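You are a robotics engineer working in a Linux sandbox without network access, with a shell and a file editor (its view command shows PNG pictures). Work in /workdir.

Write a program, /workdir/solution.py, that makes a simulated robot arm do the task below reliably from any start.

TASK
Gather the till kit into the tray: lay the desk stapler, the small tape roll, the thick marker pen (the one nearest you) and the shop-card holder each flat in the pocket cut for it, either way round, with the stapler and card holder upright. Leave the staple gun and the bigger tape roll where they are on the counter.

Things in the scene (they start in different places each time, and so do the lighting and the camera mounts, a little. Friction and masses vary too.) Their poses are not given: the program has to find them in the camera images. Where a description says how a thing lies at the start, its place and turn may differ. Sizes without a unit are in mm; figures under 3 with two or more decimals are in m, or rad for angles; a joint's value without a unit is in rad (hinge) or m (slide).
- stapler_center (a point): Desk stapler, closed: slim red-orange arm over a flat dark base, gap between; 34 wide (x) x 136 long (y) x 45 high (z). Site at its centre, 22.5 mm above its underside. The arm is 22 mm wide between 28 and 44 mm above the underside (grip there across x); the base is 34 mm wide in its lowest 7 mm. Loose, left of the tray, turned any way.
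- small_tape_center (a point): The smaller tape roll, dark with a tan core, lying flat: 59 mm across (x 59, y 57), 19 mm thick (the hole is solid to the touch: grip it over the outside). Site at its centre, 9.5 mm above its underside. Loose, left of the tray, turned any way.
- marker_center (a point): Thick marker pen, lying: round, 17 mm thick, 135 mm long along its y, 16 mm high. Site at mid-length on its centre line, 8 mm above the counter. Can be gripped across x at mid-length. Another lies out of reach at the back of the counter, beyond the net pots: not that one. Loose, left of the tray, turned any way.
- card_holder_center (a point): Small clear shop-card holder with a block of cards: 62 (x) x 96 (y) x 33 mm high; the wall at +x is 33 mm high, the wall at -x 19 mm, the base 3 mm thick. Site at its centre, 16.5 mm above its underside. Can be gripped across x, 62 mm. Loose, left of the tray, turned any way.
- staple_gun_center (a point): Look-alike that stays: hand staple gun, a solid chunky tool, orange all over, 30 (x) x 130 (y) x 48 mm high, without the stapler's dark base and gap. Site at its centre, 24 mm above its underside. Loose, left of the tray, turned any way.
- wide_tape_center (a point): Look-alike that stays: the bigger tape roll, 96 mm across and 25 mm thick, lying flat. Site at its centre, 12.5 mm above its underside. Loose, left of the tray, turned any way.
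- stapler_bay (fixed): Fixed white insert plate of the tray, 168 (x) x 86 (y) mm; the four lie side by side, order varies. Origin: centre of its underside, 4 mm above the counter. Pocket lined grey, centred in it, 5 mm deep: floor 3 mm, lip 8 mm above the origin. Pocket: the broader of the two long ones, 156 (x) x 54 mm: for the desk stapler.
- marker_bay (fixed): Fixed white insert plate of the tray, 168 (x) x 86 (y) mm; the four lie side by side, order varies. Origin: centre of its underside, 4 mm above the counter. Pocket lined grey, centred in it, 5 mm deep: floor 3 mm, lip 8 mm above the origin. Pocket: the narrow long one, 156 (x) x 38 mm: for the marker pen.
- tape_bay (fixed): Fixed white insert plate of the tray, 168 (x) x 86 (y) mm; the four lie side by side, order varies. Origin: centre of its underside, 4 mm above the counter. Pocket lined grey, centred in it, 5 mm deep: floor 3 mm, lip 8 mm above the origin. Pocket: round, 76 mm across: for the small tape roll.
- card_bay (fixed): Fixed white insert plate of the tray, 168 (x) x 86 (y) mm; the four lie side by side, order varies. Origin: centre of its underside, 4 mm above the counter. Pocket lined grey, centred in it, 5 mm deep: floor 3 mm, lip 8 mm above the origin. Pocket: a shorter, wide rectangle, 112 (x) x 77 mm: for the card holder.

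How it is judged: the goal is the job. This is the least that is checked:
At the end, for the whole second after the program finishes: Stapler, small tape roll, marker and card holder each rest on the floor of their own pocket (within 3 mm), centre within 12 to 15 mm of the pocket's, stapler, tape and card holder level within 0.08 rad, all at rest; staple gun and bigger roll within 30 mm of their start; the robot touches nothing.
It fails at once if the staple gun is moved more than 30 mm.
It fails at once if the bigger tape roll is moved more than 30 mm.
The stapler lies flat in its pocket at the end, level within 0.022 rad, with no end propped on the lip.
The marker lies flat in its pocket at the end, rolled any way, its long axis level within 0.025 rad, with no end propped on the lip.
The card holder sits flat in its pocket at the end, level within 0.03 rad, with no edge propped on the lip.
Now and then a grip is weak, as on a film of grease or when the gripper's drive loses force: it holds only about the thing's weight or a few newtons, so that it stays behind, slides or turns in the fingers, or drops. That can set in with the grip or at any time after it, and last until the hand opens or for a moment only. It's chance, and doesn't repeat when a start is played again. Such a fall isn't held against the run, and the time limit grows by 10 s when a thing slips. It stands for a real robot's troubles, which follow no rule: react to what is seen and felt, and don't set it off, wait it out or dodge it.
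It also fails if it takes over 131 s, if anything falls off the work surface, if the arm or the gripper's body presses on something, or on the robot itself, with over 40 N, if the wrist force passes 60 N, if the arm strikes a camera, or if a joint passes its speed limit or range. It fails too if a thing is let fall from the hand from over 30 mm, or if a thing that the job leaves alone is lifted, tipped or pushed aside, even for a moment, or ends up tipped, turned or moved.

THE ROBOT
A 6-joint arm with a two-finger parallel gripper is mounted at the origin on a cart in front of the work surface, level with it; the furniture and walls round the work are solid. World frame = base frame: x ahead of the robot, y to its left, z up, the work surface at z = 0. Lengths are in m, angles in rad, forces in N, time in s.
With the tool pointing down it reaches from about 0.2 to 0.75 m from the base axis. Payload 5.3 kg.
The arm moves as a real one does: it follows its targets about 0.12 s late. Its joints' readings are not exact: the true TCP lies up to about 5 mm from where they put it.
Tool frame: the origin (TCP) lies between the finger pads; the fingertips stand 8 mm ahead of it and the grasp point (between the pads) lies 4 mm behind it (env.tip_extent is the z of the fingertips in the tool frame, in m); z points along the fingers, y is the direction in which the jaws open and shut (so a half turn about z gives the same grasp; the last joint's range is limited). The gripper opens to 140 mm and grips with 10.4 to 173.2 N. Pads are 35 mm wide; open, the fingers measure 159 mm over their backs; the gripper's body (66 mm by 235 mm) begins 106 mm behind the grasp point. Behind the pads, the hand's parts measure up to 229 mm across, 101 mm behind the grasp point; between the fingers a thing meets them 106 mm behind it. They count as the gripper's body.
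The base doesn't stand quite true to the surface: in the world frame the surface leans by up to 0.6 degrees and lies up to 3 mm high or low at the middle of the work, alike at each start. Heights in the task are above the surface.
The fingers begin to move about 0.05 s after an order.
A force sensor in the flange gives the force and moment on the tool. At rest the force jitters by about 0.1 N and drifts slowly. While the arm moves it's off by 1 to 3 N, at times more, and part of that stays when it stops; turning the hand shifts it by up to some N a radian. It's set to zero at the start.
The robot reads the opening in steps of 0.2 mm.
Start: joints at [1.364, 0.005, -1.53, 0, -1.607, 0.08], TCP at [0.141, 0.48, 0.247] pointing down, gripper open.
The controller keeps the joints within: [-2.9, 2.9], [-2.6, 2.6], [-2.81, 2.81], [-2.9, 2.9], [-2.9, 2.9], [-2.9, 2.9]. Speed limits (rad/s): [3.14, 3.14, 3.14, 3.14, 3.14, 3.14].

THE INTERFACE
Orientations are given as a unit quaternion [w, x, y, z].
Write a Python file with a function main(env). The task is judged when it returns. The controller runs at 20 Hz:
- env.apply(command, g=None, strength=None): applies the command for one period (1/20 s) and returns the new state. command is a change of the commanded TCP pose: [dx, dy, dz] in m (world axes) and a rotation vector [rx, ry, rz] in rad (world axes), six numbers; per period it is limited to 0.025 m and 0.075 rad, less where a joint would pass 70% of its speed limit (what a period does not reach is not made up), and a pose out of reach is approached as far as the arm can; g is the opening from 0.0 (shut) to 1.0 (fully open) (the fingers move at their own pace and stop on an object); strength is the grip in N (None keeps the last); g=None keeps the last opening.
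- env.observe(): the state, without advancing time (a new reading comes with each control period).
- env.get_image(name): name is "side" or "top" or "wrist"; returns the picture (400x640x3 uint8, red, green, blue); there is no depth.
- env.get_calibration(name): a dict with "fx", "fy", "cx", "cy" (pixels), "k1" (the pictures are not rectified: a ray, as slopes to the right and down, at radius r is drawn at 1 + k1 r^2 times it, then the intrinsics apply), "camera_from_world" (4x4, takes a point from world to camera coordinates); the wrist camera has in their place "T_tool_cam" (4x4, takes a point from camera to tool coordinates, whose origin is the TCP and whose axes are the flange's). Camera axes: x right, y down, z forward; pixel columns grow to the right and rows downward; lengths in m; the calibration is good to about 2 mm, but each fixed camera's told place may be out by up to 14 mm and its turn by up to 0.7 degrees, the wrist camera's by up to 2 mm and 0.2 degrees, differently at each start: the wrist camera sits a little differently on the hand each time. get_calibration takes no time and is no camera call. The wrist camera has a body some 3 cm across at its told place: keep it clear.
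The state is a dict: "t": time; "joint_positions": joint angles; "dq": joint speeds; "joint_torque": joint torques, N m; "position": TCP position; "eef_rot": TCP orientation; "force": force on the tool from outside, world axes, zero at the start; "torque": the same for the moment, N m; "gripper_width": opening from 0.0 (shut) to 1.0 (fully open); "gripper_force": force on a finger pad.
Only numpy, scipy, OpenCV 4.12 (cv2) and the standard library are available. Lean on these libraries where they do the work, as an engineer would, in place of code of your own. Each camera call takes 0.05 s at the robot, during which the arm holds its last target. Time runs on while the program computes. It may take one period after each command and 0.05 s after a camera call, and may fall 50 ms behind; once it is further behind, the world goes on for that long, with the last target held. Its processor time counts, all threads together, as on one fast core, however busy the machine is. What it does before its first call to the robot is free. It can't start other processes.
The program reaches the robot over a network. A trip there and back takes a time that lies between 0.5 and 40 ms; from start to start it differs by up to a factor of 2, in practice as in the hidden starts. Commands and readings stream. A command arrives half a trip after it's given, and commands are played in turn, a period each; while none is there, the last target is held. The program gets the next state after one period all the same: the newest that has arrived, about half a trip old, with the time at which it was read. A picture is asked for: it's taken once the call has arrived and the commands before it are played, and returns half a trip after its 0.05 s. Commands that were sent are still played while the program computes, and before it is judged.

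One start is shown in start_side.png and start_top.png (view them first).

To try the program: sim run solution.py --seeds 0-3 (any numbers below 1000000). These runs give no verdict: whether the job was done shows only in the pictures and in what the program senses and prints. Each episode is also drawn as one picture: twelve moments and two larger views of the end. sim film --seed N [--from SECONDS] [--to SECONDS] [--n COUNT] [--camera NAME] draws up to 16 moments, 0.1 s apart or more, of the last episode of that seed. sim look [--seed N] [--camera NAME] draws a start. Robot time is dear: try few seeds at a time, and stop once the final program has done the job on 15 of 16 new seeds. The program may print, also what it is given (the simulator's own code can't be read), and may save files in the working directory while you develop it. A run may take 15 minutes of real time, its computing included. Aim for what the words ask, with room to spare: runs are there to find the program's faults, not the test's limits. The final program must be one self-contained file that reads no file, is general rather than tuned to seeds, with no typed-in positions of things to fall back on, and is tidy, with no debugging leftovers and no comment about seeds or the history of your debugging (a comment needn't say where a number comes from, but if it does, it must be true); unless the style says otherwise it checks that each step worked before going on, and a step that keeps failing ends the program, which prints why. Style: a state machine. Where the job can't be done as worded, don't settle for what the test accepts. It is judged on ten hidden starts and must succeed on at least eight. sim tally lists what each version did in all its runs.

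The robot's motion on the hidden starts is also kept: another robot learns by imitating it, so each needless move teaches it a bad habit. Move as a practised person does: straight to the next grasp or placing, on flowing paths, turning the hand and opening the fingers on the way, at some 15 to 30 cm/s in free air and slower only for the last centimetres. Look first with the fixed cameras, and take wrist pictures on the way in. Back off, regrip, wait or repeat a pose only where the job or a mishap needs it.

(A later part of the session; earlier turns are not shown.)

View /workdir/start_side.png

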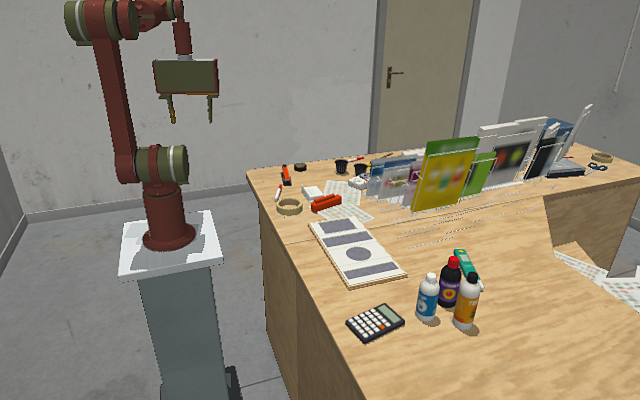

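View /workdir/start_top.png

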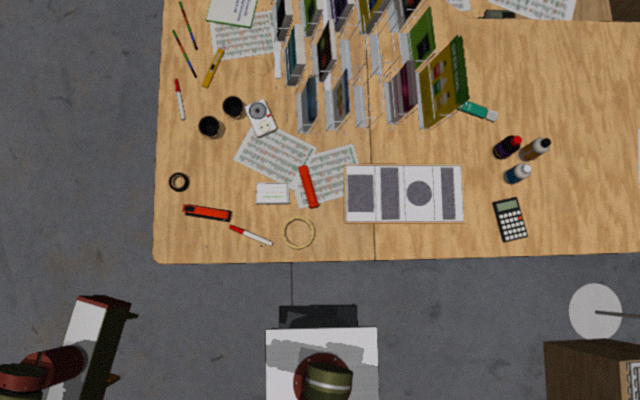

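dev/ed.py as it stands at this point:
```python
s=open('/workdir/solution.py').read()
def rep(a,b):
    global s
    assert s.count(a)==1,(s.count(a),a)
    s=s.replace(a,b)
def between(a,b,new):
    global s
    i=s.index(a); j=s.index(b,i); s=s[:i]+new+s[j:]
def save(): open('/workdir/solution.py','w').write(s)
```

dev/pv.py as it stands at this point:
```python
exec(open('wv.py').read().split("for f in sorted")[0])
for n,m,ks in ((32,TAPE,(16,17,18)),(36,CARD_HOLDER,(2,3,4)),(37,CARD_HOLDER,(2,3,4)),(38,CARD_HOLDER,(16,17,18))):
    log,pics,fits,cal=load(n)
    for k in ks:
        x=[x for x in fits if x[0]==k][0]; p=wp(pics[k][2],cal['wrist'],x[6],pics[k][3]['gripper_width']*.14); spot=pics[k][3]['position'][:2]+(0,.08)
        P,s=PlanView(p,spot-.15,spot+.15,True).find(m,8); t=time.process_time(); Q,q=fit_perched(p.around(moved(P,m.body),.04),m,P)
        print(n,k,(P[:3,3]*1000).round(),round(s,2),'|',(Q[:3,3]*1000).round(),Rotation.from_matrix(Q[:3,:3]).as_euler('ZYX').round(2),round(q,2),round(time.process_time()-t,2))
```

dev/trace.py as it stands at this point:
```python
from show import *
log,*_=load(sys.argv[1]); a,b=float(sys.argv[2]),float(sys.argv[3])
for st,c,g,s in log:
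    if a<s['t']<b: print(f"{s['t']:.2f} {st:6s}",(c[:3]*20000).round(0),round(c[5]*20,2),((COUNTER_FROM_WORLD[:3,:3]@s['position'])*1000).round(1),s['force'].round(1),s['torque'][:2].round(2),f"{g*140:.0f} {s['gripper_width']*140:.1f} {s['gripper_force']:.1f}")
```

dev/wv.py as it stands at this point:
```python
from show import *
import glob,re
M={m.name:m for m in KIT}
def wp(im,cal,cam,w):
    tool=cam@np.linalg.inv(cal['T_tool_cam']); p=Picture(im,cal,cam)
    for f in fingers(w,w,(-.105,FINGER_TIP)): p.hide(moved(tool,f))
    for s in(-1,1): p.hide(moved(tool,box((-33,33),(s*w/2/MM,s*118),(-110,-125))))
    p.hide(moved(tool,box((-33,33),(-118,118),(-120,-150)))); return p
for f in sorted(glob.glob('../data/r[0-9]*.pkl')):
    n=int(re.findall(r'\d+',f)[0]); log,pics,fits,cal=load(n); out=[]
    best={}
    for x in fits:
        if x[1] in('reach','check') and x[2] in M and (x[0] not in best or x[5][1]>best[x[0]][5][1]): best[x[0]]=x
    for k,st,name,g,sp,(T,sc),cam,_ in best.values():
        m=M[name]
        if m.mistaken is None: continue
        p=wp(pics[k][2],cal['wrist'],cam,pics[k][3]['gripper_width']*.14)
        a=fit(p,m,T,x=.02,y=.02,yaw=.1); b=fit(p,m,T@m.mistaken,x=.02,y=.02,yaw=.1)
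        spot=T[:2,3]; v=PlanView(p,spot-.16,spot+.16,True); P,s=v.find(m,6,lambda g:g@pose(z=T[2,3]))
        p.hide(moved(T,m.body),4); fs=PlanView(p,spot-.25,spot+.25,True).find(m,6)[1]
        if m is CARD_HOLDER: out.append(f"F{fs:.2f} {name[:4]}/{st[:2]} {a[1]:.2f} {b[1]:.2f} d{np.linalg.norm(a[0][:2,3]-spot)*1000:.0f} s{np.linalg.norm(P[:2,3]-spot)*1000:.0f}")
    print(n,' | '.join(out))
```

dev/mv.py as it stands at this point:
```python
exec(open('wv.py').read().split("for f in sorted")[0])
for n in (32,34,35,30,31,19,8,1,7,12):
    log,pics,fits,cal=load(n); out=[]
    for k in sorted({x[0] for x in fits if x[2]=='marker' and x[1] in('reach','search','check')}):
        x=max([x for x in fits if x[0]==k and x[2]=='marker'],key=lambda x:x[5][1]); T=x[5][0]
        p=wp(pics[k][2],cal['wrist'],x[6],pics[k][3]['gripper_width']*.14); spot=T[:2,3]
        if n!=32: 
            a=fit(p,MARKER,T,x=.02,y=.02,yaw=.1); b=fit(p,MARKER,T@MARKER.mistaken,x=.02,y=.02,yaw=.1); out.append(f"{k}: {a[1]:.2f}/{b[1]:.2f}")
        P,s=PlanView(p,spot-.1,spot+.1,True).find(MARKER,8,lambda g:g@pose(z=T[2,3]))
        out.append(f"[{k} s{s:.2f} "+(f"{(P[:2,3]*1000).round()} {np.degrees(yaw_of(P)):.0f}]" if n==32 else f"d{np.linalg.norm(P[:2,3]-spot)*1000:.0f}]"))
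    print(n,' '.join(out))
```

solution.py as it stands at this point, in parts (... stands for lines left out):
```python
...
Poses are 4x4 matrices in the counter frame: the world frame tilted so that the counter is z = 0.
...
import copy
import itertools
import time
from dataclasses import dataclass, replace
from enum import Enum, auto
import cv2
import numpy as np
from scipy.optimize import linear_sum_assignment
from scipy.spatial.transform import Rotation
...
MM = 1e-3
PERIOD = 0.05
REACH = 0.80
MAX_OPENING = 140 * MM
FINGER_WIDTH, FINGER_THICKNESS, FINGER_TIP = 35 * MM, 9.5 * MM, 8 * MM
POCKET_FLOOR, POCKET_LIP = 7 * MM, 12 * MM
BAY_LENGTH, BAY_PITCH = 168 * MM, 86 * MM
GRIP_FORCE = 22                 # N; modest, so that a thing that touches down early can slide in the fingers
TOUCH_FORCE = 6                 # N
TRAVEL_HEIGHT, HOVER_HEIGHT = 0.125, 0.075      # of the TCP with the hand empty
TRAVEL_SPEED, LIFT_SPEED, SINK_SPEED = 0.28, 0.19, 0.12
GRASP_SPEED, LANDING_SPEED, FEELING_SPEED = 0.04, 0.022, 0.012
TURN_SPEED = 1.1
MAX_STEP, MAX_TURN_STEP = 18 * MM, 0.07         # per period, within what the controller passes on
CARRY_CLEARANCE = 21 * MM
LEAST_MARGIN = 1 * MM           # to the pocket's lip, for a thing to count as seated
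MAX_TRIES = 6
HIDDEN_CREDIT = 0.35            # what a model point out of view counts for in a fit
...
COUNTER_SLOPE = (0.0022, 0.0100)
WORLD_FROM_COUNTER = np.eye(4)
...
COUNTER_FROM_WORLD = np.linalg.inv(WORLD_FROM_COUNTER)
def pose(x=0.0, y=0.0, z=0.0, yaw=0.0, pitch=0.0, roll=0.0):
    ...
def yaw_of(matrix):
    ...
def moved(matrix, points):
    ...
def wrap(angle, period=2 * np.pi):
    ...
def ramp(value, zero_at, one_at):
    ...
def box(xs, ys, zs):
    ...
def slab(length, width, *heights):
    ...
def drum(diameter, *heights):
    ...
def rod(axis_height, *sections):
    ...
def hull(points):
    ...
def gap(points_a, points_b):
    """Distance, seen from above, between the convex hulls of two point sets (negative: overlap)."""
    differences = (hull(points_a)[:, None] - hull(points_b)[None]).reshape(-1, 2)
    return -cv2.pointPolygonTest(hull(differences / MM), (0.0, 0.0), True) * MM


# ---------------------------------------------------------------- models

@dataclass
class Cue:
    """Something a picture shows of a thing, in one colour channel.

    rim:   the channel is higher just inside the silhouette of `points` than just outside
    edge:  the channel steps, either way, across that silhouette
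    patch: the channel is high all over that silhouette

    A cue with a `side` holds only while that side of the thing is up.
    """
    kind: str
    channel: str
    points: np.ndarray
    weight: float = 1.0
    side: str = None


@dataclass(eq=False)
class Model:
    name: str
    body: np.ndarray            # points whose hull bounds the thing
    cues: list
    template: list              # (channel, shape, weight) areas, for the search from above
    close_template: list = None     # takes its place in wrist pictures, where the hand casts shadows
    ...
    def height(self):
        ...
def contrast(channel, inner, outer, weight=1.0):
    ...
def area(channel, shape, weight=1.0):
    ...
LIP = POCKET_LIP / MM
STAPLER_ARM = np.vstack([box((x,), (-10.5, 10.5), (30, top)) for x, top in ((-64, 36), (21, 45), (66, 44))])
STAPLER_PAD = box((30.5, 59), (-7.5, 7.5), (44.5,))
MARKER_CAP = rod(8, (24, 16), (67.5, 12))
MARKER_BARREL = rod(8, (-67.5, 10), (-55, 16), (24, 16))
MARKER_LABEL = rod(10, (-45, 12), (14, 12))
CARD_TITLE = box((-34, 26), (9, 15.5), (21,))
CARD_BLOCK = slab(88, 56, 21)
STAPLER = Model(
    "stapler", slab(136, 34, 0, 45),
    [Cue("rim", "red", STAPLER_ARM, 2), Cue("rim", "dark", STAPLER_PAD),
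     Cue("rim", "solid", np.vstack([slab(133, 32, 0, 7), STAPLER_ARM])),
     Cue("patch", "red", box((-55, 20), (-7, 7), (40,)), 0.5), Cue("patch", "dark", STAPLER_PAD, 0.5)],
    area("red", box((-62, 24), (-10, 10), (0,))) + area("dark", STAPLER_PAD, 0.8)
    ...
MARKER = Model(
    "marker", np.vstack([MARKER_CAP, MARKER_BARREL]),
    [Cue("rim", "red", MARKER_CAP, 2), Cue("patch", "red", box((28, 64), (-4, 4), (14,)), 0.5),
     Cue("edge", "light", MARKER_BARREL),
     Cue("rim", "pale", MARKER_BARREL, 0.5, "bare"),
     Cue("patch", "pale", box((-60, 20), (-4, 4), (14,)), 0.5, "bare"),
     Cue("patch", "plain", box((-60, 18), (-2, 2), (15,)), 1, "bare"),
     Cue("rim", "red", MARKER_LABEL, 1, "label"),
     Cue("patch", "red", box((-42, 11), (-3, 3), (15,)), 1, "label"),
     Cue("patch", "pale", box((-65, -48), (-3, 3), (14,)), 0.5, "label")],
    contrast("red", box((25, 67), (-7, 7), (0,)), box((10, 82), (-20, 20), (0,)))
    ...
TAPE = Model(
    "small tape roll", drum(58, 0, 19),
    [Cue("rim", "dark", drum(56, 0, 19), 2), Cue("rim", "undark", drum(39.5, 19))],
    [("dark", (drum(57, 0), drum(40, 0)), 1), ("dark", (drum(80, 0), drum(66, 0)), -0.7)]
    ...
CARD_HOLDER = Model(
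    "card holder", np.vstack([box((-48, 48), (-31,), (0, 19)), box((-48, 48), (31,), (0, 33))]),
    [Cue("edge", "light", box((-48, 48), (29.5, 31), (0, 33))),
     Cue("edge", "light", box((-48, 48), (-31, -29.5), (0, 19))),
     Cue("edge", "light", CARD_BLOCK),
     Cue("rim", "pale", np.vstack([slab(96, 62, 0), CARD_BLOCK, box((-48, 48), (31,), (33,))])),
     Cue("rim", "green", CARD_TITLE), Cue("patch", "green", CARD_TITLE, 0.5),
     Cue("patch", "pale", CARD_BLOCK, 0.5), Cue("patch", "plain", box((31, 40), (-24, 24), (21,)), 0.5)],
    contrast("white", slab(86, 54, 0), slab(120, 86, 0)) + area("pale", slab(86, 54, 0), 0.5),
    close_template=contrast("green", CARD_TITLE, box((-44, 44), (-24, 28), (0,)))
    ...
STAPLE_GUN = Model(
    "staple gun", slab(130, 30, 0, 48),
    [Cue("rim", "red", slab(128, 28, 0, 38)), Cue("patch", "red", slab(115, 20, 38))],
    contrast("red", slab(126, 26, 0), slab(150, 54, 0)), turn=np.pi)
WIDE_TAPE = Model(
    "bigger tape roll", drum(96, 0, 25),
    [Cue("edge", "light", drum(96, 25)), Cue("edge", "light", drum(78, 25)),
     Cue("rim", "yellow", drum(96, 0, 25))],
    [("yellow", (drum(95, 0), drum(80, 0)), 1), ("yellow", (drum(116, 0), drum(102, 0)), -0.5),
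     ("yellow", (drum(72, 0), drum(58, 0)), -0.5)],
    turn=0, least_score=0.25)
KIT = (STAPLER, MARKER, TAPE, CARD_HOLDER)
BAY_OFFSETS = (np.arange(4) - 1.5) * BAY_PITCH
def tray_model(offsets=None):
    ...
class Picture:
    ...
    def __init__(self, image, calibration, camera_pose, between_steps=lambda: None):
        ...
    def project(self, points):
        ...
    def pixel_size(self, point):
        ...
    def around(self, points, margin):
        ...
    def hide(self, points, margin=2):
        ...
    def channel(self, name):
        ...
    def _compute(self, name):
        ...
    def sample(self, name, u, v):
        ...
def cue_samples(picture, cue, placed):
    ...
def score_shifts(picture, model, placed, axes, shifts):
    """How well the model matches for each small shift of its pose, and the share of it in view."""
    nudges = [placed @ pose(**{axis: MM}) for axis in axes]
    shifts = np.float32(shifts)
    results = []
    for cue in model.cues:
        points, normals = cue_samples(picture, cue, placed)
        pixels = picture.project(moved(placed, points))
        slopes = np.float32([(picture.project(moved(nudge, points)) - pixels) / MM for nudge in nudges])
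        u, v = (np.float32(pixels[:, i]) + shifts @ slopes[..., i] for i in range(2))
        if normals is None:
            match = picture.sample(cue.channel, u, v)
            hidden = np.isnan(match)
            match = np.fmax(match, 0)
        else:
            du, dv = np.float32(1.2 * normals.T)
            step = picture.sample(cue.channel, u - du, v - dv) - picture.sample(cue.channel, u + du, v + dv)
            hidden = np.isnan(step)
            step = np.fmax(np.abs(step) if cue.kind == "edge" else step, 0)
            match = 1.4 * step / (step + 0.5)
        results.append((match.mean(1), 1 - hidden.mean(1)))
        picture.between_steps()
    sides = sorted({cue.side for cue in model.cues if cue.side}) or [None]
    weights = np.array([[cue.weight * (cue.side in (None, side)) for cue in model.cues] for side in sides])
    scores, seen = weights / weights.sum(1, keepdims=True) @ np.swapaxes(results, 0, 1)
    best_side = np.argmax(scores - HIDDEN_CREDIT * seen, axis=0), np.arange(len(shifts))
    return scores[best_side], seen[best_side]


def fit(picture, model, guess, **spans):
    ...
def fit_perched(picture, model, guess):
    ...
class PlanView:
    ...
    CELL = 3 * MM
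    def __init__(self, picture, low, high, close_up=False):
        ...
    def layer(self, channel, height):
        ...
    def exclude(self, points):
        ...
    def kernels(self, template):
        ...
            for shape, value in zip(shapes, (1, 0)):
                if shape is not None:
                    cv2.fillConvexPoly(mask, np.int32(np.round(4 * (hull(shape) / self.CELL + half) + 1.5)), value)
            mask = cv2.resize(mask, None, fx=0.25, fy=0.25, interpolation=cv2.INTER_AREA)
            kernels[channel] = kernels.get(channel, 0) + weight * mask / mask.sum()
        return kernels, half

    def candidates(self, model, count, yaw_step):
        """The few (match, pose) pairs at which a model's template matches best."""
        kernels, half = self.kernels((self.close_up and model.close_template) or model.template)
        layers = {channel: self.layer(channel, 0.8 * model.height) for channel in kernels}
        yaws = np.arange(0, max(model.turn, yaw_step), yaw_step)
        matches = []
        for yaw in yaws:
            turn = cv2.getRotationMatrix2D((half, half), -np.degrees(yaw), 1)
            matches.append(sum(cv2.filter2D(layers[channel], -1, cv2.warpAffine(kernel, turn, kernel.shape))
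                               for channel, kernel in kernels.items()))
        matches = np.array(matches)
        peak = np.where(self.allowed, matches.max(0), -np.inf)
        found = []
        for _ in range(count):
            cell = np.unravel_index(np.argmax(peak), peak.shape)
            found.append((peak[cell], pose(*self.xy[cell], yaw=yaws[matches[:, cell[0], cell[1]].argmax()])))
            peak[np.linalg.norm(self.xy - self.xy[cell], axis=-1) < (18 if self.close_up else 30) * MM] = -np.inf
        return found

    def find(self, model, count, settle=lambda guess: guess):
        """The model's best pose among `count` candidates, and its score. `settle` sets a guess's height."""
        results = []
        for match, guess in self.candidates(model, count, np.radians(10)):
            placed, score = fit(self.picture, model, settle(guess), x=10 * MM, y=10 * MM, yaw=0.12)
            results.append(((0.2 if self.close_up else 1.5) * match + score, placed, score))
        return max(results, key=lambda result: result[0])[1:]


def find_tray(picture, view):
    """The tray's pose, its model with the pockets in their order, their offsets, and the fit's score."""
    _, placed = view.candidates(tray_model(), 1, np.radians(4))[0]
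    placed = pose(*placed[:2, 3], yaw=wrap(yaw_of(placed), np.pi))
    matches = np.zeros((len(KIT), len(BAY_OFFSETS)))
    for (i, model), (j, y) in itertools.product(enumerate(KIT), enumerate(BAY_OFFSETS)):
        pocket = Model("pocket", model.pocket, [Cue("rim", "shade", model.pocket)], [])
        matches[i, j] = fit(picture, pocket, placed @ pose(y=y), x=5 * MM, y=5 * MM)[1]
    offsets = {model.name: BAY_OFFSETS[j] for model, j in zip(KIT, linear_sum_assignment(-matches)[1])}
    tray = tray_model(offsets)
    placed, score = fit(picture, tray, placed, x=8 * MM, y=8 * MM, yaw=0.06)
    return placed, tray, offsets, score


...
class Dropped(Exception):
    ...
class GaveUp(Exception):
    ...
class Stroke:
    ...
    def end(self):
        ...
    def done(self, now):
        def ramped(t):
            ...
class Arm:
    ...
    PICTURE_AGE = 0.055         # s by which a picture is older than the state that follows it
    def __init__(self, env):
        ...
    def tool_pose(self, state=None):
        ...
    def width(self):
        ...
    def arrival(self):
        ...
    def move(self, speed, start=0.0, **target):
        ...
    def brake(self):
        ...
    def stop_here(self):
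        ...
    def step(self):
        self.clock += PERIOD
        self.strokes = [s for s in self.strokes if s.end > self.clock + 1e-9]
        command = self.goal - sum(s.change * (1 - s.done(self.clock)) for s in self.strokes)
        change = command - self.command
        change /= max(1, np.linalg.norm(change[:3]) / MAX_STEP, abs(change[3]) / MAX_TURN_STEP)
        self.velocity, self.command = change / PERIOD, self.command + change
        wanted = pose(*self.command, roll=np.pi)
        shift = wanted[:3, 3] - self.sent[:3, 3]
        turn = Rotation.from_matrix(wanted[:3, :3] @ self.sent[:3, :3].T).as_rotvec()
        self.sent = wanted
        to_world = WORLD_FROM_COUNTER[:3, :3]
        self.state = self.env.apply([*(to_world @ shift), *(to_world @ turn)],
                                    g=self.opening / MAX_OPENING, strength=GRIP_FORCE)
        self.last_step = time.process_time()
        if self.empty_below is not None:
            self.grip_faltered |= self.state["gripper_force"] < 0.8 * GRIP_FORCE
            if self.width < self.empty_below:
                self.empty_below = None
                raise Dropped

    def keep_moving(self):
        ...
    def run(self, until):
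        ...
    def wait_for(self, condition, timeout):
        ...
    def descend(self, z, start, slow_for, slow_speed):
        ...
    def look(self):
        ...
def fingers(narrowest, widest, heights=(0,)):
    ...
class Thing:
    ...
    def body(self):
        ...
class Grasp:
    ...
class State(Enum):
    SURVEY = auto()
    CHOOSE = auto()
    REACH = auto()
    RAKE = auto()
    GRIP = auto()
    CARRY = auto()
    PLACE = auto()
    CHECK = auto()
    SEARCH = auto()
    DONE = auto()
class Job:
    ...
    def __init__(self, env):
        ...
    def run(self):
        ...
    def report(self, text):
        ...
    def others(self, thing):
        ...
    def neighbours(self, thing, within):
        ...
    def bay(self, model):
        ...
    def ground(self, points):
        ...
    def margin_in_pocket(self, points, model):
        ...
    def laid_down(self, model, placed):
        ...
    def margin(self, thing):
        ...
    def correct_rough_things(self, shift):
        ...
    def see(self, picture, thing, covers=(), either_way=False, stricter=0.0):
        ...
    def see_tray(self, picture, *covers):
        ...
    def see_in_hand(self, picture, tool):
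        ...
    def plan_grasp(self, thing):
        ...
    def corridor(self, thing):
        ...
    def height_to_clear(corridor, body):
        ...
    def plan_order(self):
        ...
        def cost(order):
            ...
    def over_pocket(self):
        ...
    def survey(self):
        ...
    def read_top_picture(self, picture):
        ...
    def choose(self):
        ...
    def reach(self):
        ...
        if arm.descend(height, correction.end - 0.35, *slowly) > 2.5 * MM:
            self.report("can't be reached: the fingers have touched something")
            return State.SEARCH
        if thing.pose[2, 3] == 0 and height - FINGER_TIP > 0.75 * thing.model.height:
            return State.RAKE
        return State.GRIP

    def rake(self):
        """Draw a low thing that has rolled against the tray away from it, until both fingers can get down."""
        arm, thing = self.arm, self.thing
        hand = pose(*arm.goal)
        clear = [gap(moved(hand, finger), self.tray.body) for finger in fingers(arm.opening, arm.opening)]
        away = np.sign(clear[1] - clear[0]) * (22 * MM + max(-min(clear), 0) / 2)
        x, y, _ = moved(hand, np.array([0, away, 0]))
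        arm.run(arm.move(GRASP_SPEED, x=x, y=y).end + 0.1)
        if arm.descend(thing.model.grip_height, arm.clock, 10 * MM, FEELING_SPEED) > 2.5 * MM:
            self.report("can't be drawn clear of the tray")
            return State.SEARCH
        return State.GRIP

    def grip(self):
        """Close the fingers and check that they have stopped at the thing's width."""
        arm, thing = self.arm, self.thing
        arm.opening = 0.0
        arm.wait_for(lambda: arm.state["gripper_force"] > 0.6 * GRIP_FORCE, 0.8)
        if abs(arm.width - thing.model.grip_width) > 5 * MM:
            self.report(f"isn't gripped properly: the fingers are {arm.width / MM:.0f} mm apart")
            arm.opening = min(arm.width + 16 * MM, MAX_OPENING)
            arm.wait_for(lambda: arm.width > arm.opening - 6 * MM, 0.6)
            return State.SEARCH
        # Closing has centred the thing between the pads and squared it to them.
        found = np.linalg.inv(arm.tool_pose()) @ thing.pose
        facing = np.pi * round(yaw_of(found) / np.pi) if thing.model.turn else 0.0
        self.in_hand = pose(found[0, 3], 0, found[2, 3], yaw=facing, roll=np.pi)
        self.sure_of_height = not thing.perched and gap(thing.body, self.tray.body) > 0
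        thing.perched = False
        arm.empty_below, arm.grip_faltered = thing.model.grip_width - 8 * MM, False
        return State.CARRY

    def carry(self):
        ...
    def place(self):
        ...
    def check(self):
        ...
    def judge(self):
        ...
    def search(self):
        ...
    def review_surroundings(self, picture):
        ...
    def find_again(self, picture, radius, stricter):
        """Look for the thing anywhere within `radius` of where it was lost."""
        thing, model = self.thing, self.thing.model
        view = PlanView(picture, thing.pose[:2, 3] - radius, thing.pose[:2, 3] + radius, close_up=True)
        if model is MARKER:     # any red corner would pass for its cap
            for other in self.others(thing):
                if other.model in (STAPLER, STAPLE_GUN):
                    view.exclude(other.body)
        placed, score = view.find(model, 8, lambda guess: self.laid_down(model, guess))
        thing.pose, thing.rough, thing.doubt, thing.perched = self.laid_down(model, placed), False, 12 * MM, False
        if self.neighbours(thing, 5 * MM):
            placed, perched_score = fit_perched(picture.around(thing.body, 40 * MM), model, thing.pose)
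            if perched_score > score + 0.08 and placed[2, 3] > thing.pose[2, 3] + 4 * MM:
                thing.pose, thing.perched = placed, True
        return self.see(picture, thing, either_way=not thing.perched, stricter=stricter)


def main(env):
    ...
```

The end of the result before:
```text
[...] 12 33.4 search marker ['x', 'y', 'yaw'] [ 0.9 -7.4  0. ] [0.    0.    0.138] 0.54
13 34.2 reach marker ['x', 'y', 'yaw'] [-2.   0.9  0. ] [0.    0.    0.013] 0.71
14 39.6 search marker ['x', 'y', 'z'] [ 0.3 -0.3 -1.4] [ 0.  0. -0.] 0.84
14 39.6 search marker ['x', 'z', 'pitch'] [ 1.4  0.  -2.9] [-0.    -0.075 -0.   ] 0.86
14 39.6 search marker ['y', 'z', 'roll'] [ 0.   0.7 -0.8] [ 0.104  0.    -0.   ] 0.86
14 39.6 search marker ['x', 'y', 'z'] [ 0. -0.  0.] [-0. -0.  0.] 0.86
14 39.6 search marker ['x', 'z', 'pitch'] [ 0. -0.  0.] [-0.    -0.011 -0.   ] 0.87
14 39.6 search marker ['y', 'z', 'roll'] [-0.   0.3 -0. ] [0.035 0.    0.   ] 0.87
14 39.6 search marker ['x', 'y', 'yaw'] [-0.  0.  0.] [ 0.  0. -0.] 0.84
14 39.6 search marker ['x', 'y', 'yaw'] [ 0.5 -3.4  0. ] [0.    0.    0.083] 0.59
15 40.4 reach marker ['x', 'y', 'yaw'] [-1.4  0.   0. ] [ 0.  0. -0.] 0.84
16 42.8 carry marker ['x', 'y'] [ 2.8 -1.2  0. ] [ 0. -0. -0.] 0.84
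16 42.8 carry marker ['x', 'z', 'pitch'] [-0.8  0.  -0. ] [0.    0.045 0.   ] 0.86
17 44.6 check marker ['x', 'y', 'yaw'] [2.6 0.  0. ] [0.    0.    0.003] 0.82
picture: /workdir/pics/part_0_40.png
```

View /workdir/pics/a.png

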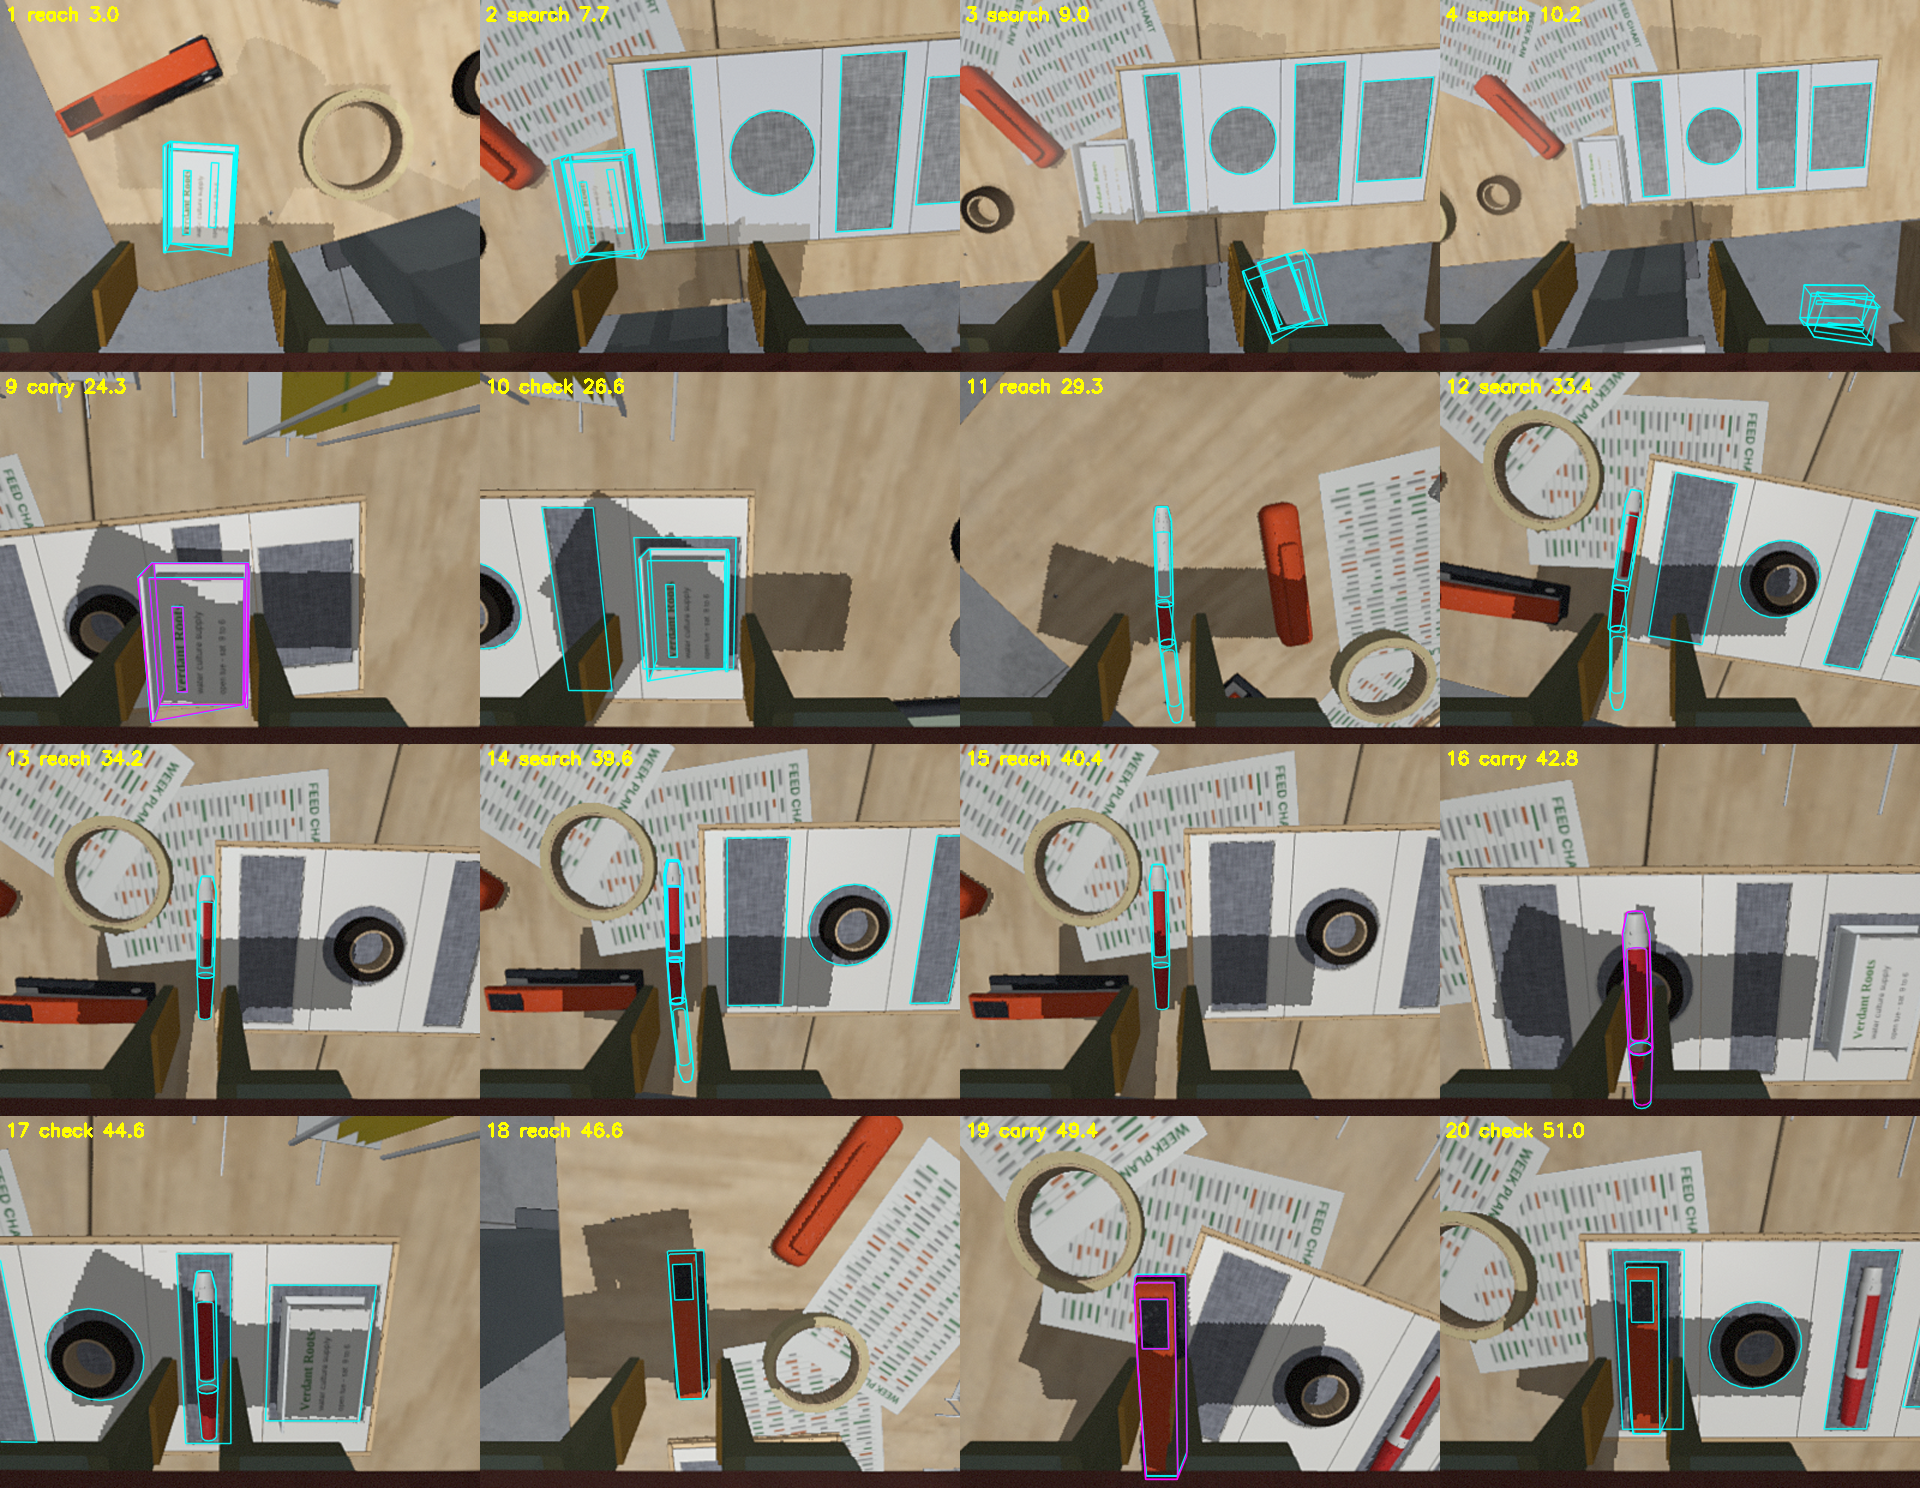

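```bash
cd /workdir/dev; python3 - <<'E'
from ed import *
rep("< 0.8 * GRIP_FORCE","< 0.7 * GRIP_FORCE")
rep("    close_template: list = None     # takes its place in wrist pictures, where the hand casts shadows","    close_template: list = None     # a second one for wrist pictures, where the hand casts shadows")
rep("def candidates(self, model, count, yaw_step):","def candidates(self, model, template, count, yaw_step):")
rep("self.kernels((self.close_up and model.close_template) or model.template)","self.kernels(template)")
rep("""        results = []
        for match, guess in self.candidates(model, count, np.radians(10)):
""","""        candidates = self.candidates(model, model.template, count, np.radians(10))
        if self.close_up and model.close_template:
            candidates += self.candidates(model, model.close_template, count, np.radians(10))
        results = []
        for match, guess in candidates:
""")
rep("(0.2 if self.close_up else 1.5) * match","(0 if self.close_up else 1.5) * match")
rep("    _, placed = view.candidates(tray_model(), 1,","    any_order = tray_model()\n    _, placed = view.candidates(any_order, any_order.template, 1,")
rep("view.find(model, 8,","view.find(model, 6,")
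rep("        if self.neighbours(thing, 5 * MM):\n","        on_rim = thing.pose[2, 3] == 0 and gap(thing.body, self.tray.body) < -4 * MM\n        if on_rim or self.neighbours(thing, 5 * MM):\n")
rep("score + 0.08 and placed[2, 3] > thing.pose[2, 3] + 4 * MM","score + 0.06 and placed[2, 3] > thing.pose[2, 3] + 3 * MM")
rep("(22 * MM + max(-min(clear), 0) / 2)","(10 * MM + max(-min(clear), 0))")
save()
E
sed -i 's/for n,m,ks in (.*/for n,m,ks in ((36,CARD_HOLDER,(2,3,4)),(38,CARD_HOLDER,(16,17,18))):/' pv.py; python3 pv.py; python3 trace.py 41 36.3 39.2 | awk 'NR%3==0' | cut -c1-120;  python3 wv.py | grep -oE "card/(re|ch) [0-9. ]+ d[0-9]+ s[0-9]{2,}"; python3 mv.py | head -1; awk 'length>120{print FILENAME": "FNR}' ../solution.py
```

```text
36 2 [468. -42.   0.] 0.5 | [468. -48.   7.] [-0.05 -0.02 -0.24] 0.6 0.07
36 3 [468. -43.   0.] 0.51 | [470. -50.   9.] [-0.03 -0.01 -0.33] 0.56 0.07
36 4 [468. -44.   0.] 0.52 | [471. -45.   8.] [-0.06 -0.11  0.04] 0.54 0.06
38 16 [443.  49.   0.] 0.61 | [444.  50.  -2.] [-0.55 -0.05  0.12] 0.65 0.07
38 17 [443.  48.   0.] 0.64 | [445.  46.   6.] [-0.53 -0.04  0.06] 0.67 0.06
38 18 [443.  48.   0.] 0.62 | [444.  48.  -1.] [-0.53 -0.07  0.04] 0.64 0.06
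36.43 reach  [  0.   0. -22.] 0.0 [528.  -30.9  30.3] [ 0.7 -0.1  0.2] [-0.04 -0.03] 28 27.9 0.0
36.58 reach  [  0.   0. -22.] 0.0 [528.  -30.9  27.1] [0.5 0.5 0.3] [-0.02 -0.02] 28 27.9 0.0
36.73 reach  [ 0.  0. -8.] 0.0 [528.  -31.   23.8] [0.6 0.2 0. ] [-0.04 -0.03] 28 27.9 0.0
36.88 reach  [0. 0. 0.] 0.0 [527.9 -31.   21.7] [ 0.5  0.5 -0.2] [-0.02 -0.02] 28 27.9 0.0
37.03 rake   [-1. 13.  0.] 0.0 [528.  -31.   21.4] [ 0.5  0.3 -0.2] [-0.03 -0.03] 28 27.9 0.0
37.18 rake   [-4. 40.  0.] 0.0 [528.  -30.5  21.3] [ 0.9 -0.1  0.5] [-0.1  -0.05] 28 27.9 0.0
37.33 rake   [-4. 40.  0.] 0.0 [527.2 -26.2  20.6] [ 0.7 -8.4 10.5] [-2.65 -0.14] 28 28.1 5.4
37.48 rake   [-4. 40.  0.] 0.0 [527.1 -22.7  20.4] [  1.3 -15.9  18.6] [-4.64 -0.36] 28 28.1 9.4
37.63 rake   [-4. 40.  0.] 0.0 [527.  -18.1  20.3] [  1.3 -16.6  19.2] [-4.96 -0.36] 28 28.1 9.8
37.78 rake   [-2. 17.  0.] 0.0 [525.8 -11.   19.3] [ 0.6 -4.3 15.4] [-1.43 -0.12] 28 28.1 7.2
37.93 rake   [0. 0. 0.] 0.0 [525.3  -6.4  19.3] [ 0.9 -3.8 15.3] [-1.42 -0.18] 28 28.1 7.2
38.08 rake   [ 0.  0. -4.] 0.0 [525.2  -5.6  19.3] [ 1.  -4.3 16. ] [-1.46 -0.2 ] 28 28.1 7.2
38.23 rake   [  0.   0. -12.] 0.0 [525.3  -5.6  19.3] [ 0.8 -4.9 18.1] [-1.63 -0.01] 28 28.1 8.2
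38.38 search [-0. -0. 21.] 0.0 [525.3  -5.6  19.1] [-3.4 -8.9 29.3] [-2.76  0.96] 28 28.1 13.5
38.53 search [ -0.  -1. 128.] 0.0 [525.4  -5.4  19.4] [-0.8 -1.4  7.4] [-0.54  0.34] 28 28.1 3.1
38.68 search [ -0.  -2. 190.] 0.0 [521.3  -4.9  27.1] [-0.4  0.5 -3.4] [-0.02  0.1 ] 28 27.9 0.0
38.83 search [ -0.  -2. 190.] 0.0 [522.2  -3.9  54. ] [ 0.4  0.  -0.7] [-0.02 -0.07] 28 27.9 0.0
38.98 search [-16. -25. 142.] 0.0 [523.   -3.5  82.7] [ 0.2  0.3 -0.3] [-0.03 -0.04] 28 27.9 0.0
39.13 search [ -97. -140.   31.] 0.0 [522.1  -3.9 107.5] [1.6 2.5 0.1] [ 0.22 -0.16] 28 27.9 0.0
card/re 0.42 0.44 d0 s22
card/ch 0.60 0.44 d0 s157
32 [4 s0.69 [572.  28.] 146] [6 s0.75 [ 514. -118.] 162] [7 s0.70 [ 516. -117.] 163] [9 s0.72 [ 473. -222.] 175]
```

```bash
cd /workdir/dev; python3 - <<'E'
from ed import *
between("    def rake(self)","    def grip(self)",'''    def rake(self):
        """Draw a low thing that has rolled against the tray away from it, so that both fingers can get down."""
        arm = self.arm
        hand = pose(*arm.goal)
        right, left = (gap(moved(hand, finger), self.tray.body) for finger in fingers(arm.opening, arm.opening))
        x, y, _ = moved(hand, np.array([0, np.sign(left - right) * 26 * MM, 0]))
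        arm.run(arm.move(GRASP_SPEED, x=x, y=y).end + 0.1)
        self.report("has been drawn away from the tray")
        return State.SEARCH

''')
save()
E
cd ..; python3 -m pyflakes solution.py 2>/dev/null; sim run solution.py --seeds 200-215 | tee /tmp/final.txt | grep -v -E "printed|drawn,"
```

```text
seed 200: ran (35.9 s, 1.16 s of it while the program computed)
  peaks (forces smoothed over 0.04 s; joint_speed as a share of its limit): {'wrist_N': 6.29, 'joint_speed': 0.48}
      9.2 s: the small tape roll is in its pocket, 8 mm clear of the lip
     13.6 s: the card holder has slipped out of the fingers
     15.0 s: the card holder lies outside its pocket and will be picked up again
     21.0 s: the card holder is in its pocket, 6 mm clear of the lip
     28.1 s: the stapler is in its pocket, 7 mm clear of the lip
     34.2 s: the marker is in its pocket, 9 mm clear of the lip
    The kit is in the tray.
seed 201: ran (30.91 s, 0.94 s of it while the program computed)
  peaks (forces smoothed over 0.04 s; joint_speed as a share of its limit): {'wrist_N': 5.72, 'joint_speed': 0.5}
      8.8 s: the small tape roll is in its pocket, 8 mm clear of the lip
     16.8 s: the stapler is in its pocket, 9 mm clear of the lip
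     22.5 s: the marker is in its pocket, 9 mm clear of the lip
     29.3 s: the card holder is in its pocket, 7 mm clear of the lip
    The kit is in the tray.
seed 202: ran (33.73 s, 1.07 s of it while the program computed)
  peaks (forces smoothed over 0.04 s; joint_speed as a share of its limit): {'wrist_N': 6.28, 'joint_speed': 0.39}
      9.0 s: the card holder is in its pocket, 5 mm clear of the lip
     16.6 s: the marker is in its pocket, 10 mm clear of the lip
     24.0 s: the small tape roll is in its pocket, 7 mm clear of the lip
     32.2 s: the stapler is in its pocket, 9 mm clear of the lip
    The kit is in the tray.
seed 203: ran (32.26 s, 0.97 s of it while the program computed)
  peaks (forces smoothed over 0.04 s; joint_speed as a share of its limit): {'wrist_N': 15.24, 'joint_speed': 0.42}
      9.1 s: the stapler is in its pocket, 9 mm clear of the lip
     15.8 s: the marker is in its pocket, 10 mm clear of the lip
     24.3 s: the small tape roll is in its pocket, 8 mm clear of the lip
     30.6 s: the card holder is in its pocket, 6 mm clear of the lip
    The kit is in the tray.
seed 204: ran (33.53 s, 1.02 s of it while the program computed)
  peaks (forces smoothed over 0.04 s; joint_speed as a share of its limit): {'wrist_N': 6.08, 'joint_speed': 0.23}
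      9.6 s: the marker is in its pocket, 10 mm clear of the lip
     17.9 s: the card holder is in its pocket, 5 mm clear of the lip
     26.5 s: the stapler is in its pocket, 9 mm clear of the lip
     31.8 s: the small tape roll is in its pocket, 7 mm clear of the lip
    The kit is in the tray.
seed 205: ran (31.39 s, 1.0 s of it while the program computed)
  peaks (forces smoothed over 0.04 s; joint_speed as a share of its limit): {'wrist_N': 5.79, 'joint_speed': 0.37}
      9.0 s: the marker is in its pocket, 10 mm clear of the lip
     17.4 s: the stapler is in its pocket, 8 mm clear of the lip
     24.3 s: the small tape roll is in its pocket, 8 mm clear of the lip
     29.8 s: the card holder is in its pocket, 5 mm clear of the lip
    The kit is in the tray.
seed 206: ran (38.07 s, 1.32 s of it while the program computed)
  peaks (forces smoothed over 0.04 s; joint_speed as a share of its limit): {'wrist_N': 9.64, 'joint_speed': 0.21}
      7.6 s: the small tape roll has shifted in the fingers
     10.3 s: the small tape roll is in its pocket, 8 mm clear of the lip
     13.9 s: the marker has slipped out of the fingers
     16.9 s: the marker lies outside its pocket and will be picked up again
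     22.2 s: the marker is in its pocket, 10 mm clear of the lip
     29.0 s: the card holder is in its pocket, 6 mm clear of the lip
     36.5 s: the stapler is in its pocket, 8 mm clear of the lip
    The kit is in the tray.
seed 207: ran (33.12 s, 0.94 s of it while the program computed)
  peaks (forces smoothed over 0.04 s; joint_speed as a share of its limit): {'wrist_N': 5.31, 'joint_speed': 0.26}
      9.2 s: the card holder is in its pocket, 4 mm clear of the lip
     15.6 s: the small tape roll is in its pocket, 7 mm clear of the lip
     23.5 s: the stapler is in its pocket, 9 mm clear of the lip
     31.4 s: the marker is in its pocket, 10 mm clear of the lip
    The kit is in the tray.
seed 208: ran (32.82 s, 0.92 s of it while the program computed)
  peaks (forces smoothed over 0.04 s; joint_speed as a share of its limit): {'wrist_N': 6.52, 'joint_speed': 0.4}
      8.7 s: the card holder is in its pocket, 6 mm clear of the lip
     16.9 s: the marker is in its pocket, 10 mm clear of the lip
     24.3 s: the small tape roll is in its pocket, 8 mm clear of the lip
     31.2 s: the stapler is in its pocket, 8 mm clear of the lip
    The kit is in the tray.
seed 209: ran (31.76 s, 1.0 s of it while the program computed)
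  peaks (forces smoothed over 0.04 s; joint_speed as a share of its limit): {'wrist_N': 6.0, 'joint_speed': 0.37}
      9.6 s: the stapler is in its pocket, 8 mm clear of the lip
     16.9 s: the card holder is in its pocket, 5 mm clear of the lip
     24.6 s: the small tape roll is in its pocket, 8 mm clear of the lip
     30.1 s: the marker is in its pocket, 9 mm clear of the lip
    The kit is in the tray.
seed 210: ran (37.55 s, 1.11 s of it while the program computed)
  peaks (forces smoothed over 0.04 s; joint_speed as a share of its limit): {'wrist_N': 5.97, 'joint_speed': 0.34}
      9.1 s: the small tape roll is in its pocket, 7 mm clear of the lip
     18.1 s: the marker is in its pocket, 9 mm clear of the lip
     21.9 s: the stapler has slipped out of the fingers
     22.8 s: the stapler lies outside its pocket and will be picked up again
     27.9 s: the stapler is in its pocket, 6 mm clear of the lip
     35.9 s: the card holder is in its pocket, 6 mm clear of the lip
    The kit is in the tray.
seed 211: ran (36.73 s, 0.99 s of it while the program computed)
  peaks (forces smoothed over 0.04 s; joint_speed as a share of its limit): {'wrist_N': 5.87, 'joint_speed': 0.23}
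      8.7 s: the marker is in its pocket, 10 mm clear of the lip
     12.2 s: the small tape roll has slipped out of the fingers
     13.1 s: the small tape roll lies outside its pocket and will be picked up again
     18.0 s: the small tape roll is in its pocket, 8 mm clear of the lip
     26.4 s: the card holder is in its pocket, 6 mm clear of the lip
     35.1 s: the stapler is in its pocket, 9 mm clear of the lip
    The kit is in the tray.
seed 212: ran (33.7 s, 0.99 s of it while the program computed)
  peaks (forces smoothed over 0.04 s; joint_speed as a share of its limit): {'wrist_N': 6.57, 'joint_speed': 0.33}
      8.7 s: the marker is in its pocket, 10 mm clear of the lip
     16.1 s: the small tape roll is in its pocket, 6 mm clear of the lip
     24.9 s: the card holder is in its pocket, 6 mm clear of the lip
     32.1 s: the stapler is in its pocket, 9 mm clear of the lip
    The kit is in the tray.
seed 213: ran (34.56 s, 1.0 s of it while the program computed)
  peaks (forces smoothed over 0.04 s; joint_speed as a share of its limit): {'wrist_N': 6.38, 'joint_speed': 0.42}
      9.0 s: the card holder is in its pocket, 5 mm clear of the lip
     17.3 s: the stapler is in its pocket, 8 mm clear of the lip
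     24.9 s: the marker is in its pocket, 10 mm clear of the lip
     32.9 s: the small tape roll is in its pocket, 8 mm clear of the lip
    The kit is in the tray.
seed 214: ran (36.58 s, 1.17 s of it while the program computed)
  peaks (forces smoothed over 0.04 s; joint_speed as a share of its limit): {'wrist_N': 13.09, 'joint_speed': 0.31}
      8.8 s: the marker is in its pocket, 9 mm clear of the lip
     15.1 s: the small tape roll is in its pocket, 7 mm clear of the lip
     18.9 s: the card holder has slipped out of the fingers
     20.0 s: the card holder lies outside its pocket and will be picked up again
     26.5 s: the card holder is in its pocket, 7 mm clear of the lip
     35.0 s: the stapler is in its pocket, 8 mm clear of the lip
    The kit is in the tray.
seed 215: ran (31.15 s, 0.99 s of it while the program computed)
  peaks (forces smoothed over 0.04 s; joint_speed as a share of its limit): {'wrist_N': 5.74, 'joint_speed': 0.39}
      8.9 s: the card holder is in its pocket, 5 mm clear of the lip
     15.2 s: the marker is in its pocket, 10 mm clear of the lip
     22.9 s: the stapler is in its pocket, 9 mm clear of the lip
     29.5 s: the small tape roll is in its pocket, 8 mm clear of the lip
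    The kit is in the tray.
16 run
```

```bash
cd /workdir; grep -oE "/workdir/pics/film[0-9_]+\.png" /tmp/final.txt > /tmp/f; python3 - <<'E'
import cv2,numpy as np
F=[cv2.imread(l.strip()) for l in open('/tmp/f')]
g=lambda o,n:np.vstack([np.hstack(o[i:i+n]) for i in range(0,16,n)])
cv2.imwrite('pics/a.png',g([cv2.resize(f[715:1050,:600],None,fx=.8,fy=.8,interpolation=cv2.INTER_AREA) for f in F],4))
E
for s in $(seq 200 215); do sim film --seed $s --from 0 --to 60 --n 2 --camera top; done > /tmp/g; head -3 /tmp/g; python3 -c "
import cv2;print(cv2.imread(open('/tmp/g').readline().split()[-1]).shape)"; sim tally | tail -12
```

View /workdir/pics/a.png

```text
picture: /workdir/pics/part_1_200.png
picture: /workdir/pics/part_2_201.png
picture: /workdir/pics/part_3_202.png
(450, 1200, 3)
version 1, dev/grab.py: 2 runs, on seeds 0-1; peak wrist force 0 N, highest fall 0 mm, largest shift of a thing to be left alone 0 mm
version 2, dev/grab.py: 54 runs, on seeds 2-15,100-139; peak wrist force 0 N, highest fall 0 mm, largest shift of a thing to be left alone 0 mm
version 3, dev/probe.py: 2 runs, on seeds 2,8; peak wrist force 41 N, highest fall 0 mm, largest shift of a thing to be left alone 0 mm
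version 4, dev/probe.py: 1 runs, on seeds 2; peak wrist force 64 N, highest fall 0 mm, largest shift of a thing to be left alone 0 mm
version 5, dev/probe.py: 1 runs, on seeds 8; peak wrist force 67 N, highest fall 0 mm, largest shift of a thing to be left alone 0 mm
version 6, dev/probe.py: 2 runs, on seeds 2,8; peak wrist force 4 N, highest fall 0 mm, largest shift of a thing to be left alone 0 mm
version 7, dev/wrap.py: 22 runs, on seeds 0-21; peak wrist force 75 N, highest fall 2 mm, largest shift of a thing to be left alone 0 mm
version 8, dev/wrap.py: 6 runs, on seeds 30-35; peak wrist force 16 N, highest fall 35 mm, largest shift of a thing to be left alone 0 mm
version 9, dev/wrap.py: 8 runs, on seeds 32,36-38,40-41; peak wrist force 61 N, highest fall 51 mm, largest shift of a thing to be left alone 3 mm
version 10, solution.py as it stands: 16 runs, on seeds 200-215; peak wrist force 15 N, highest fall 0 mm, largest shift of a thing to be left alone 0 mm
```

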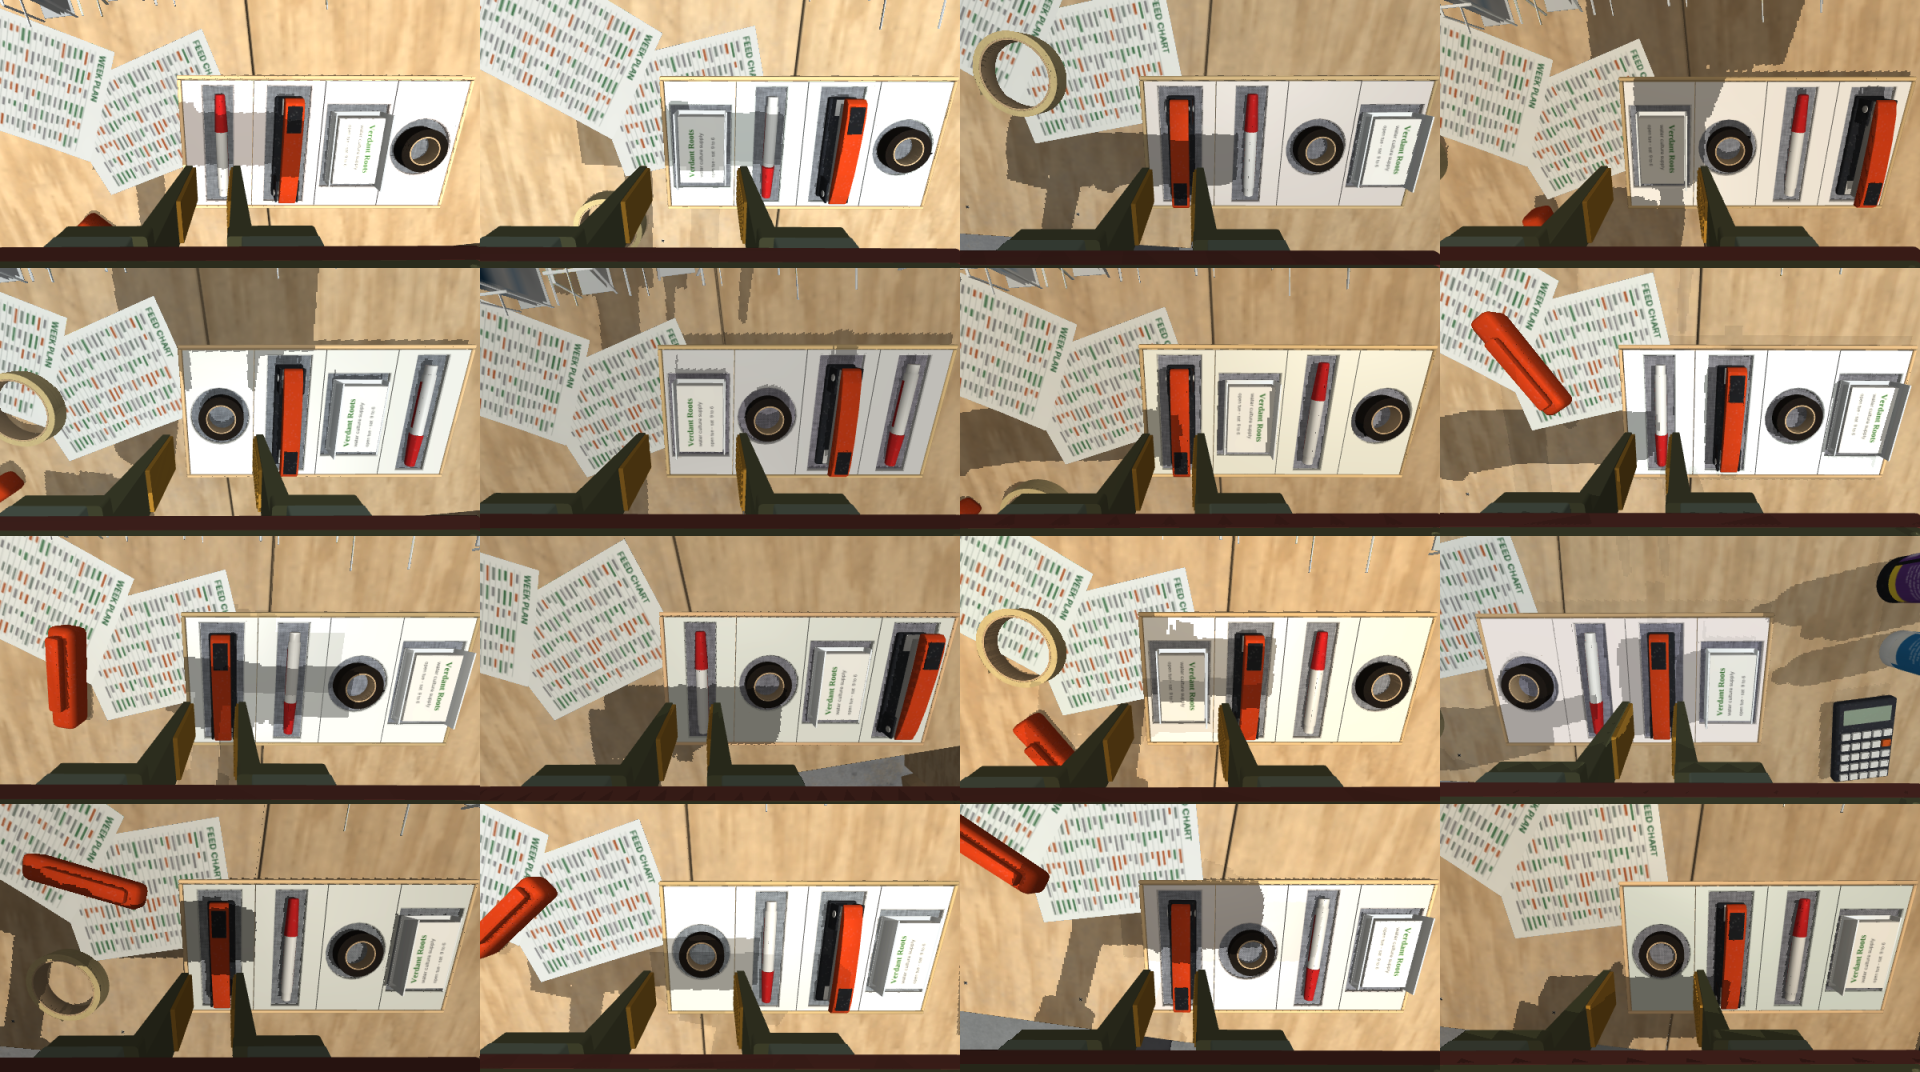

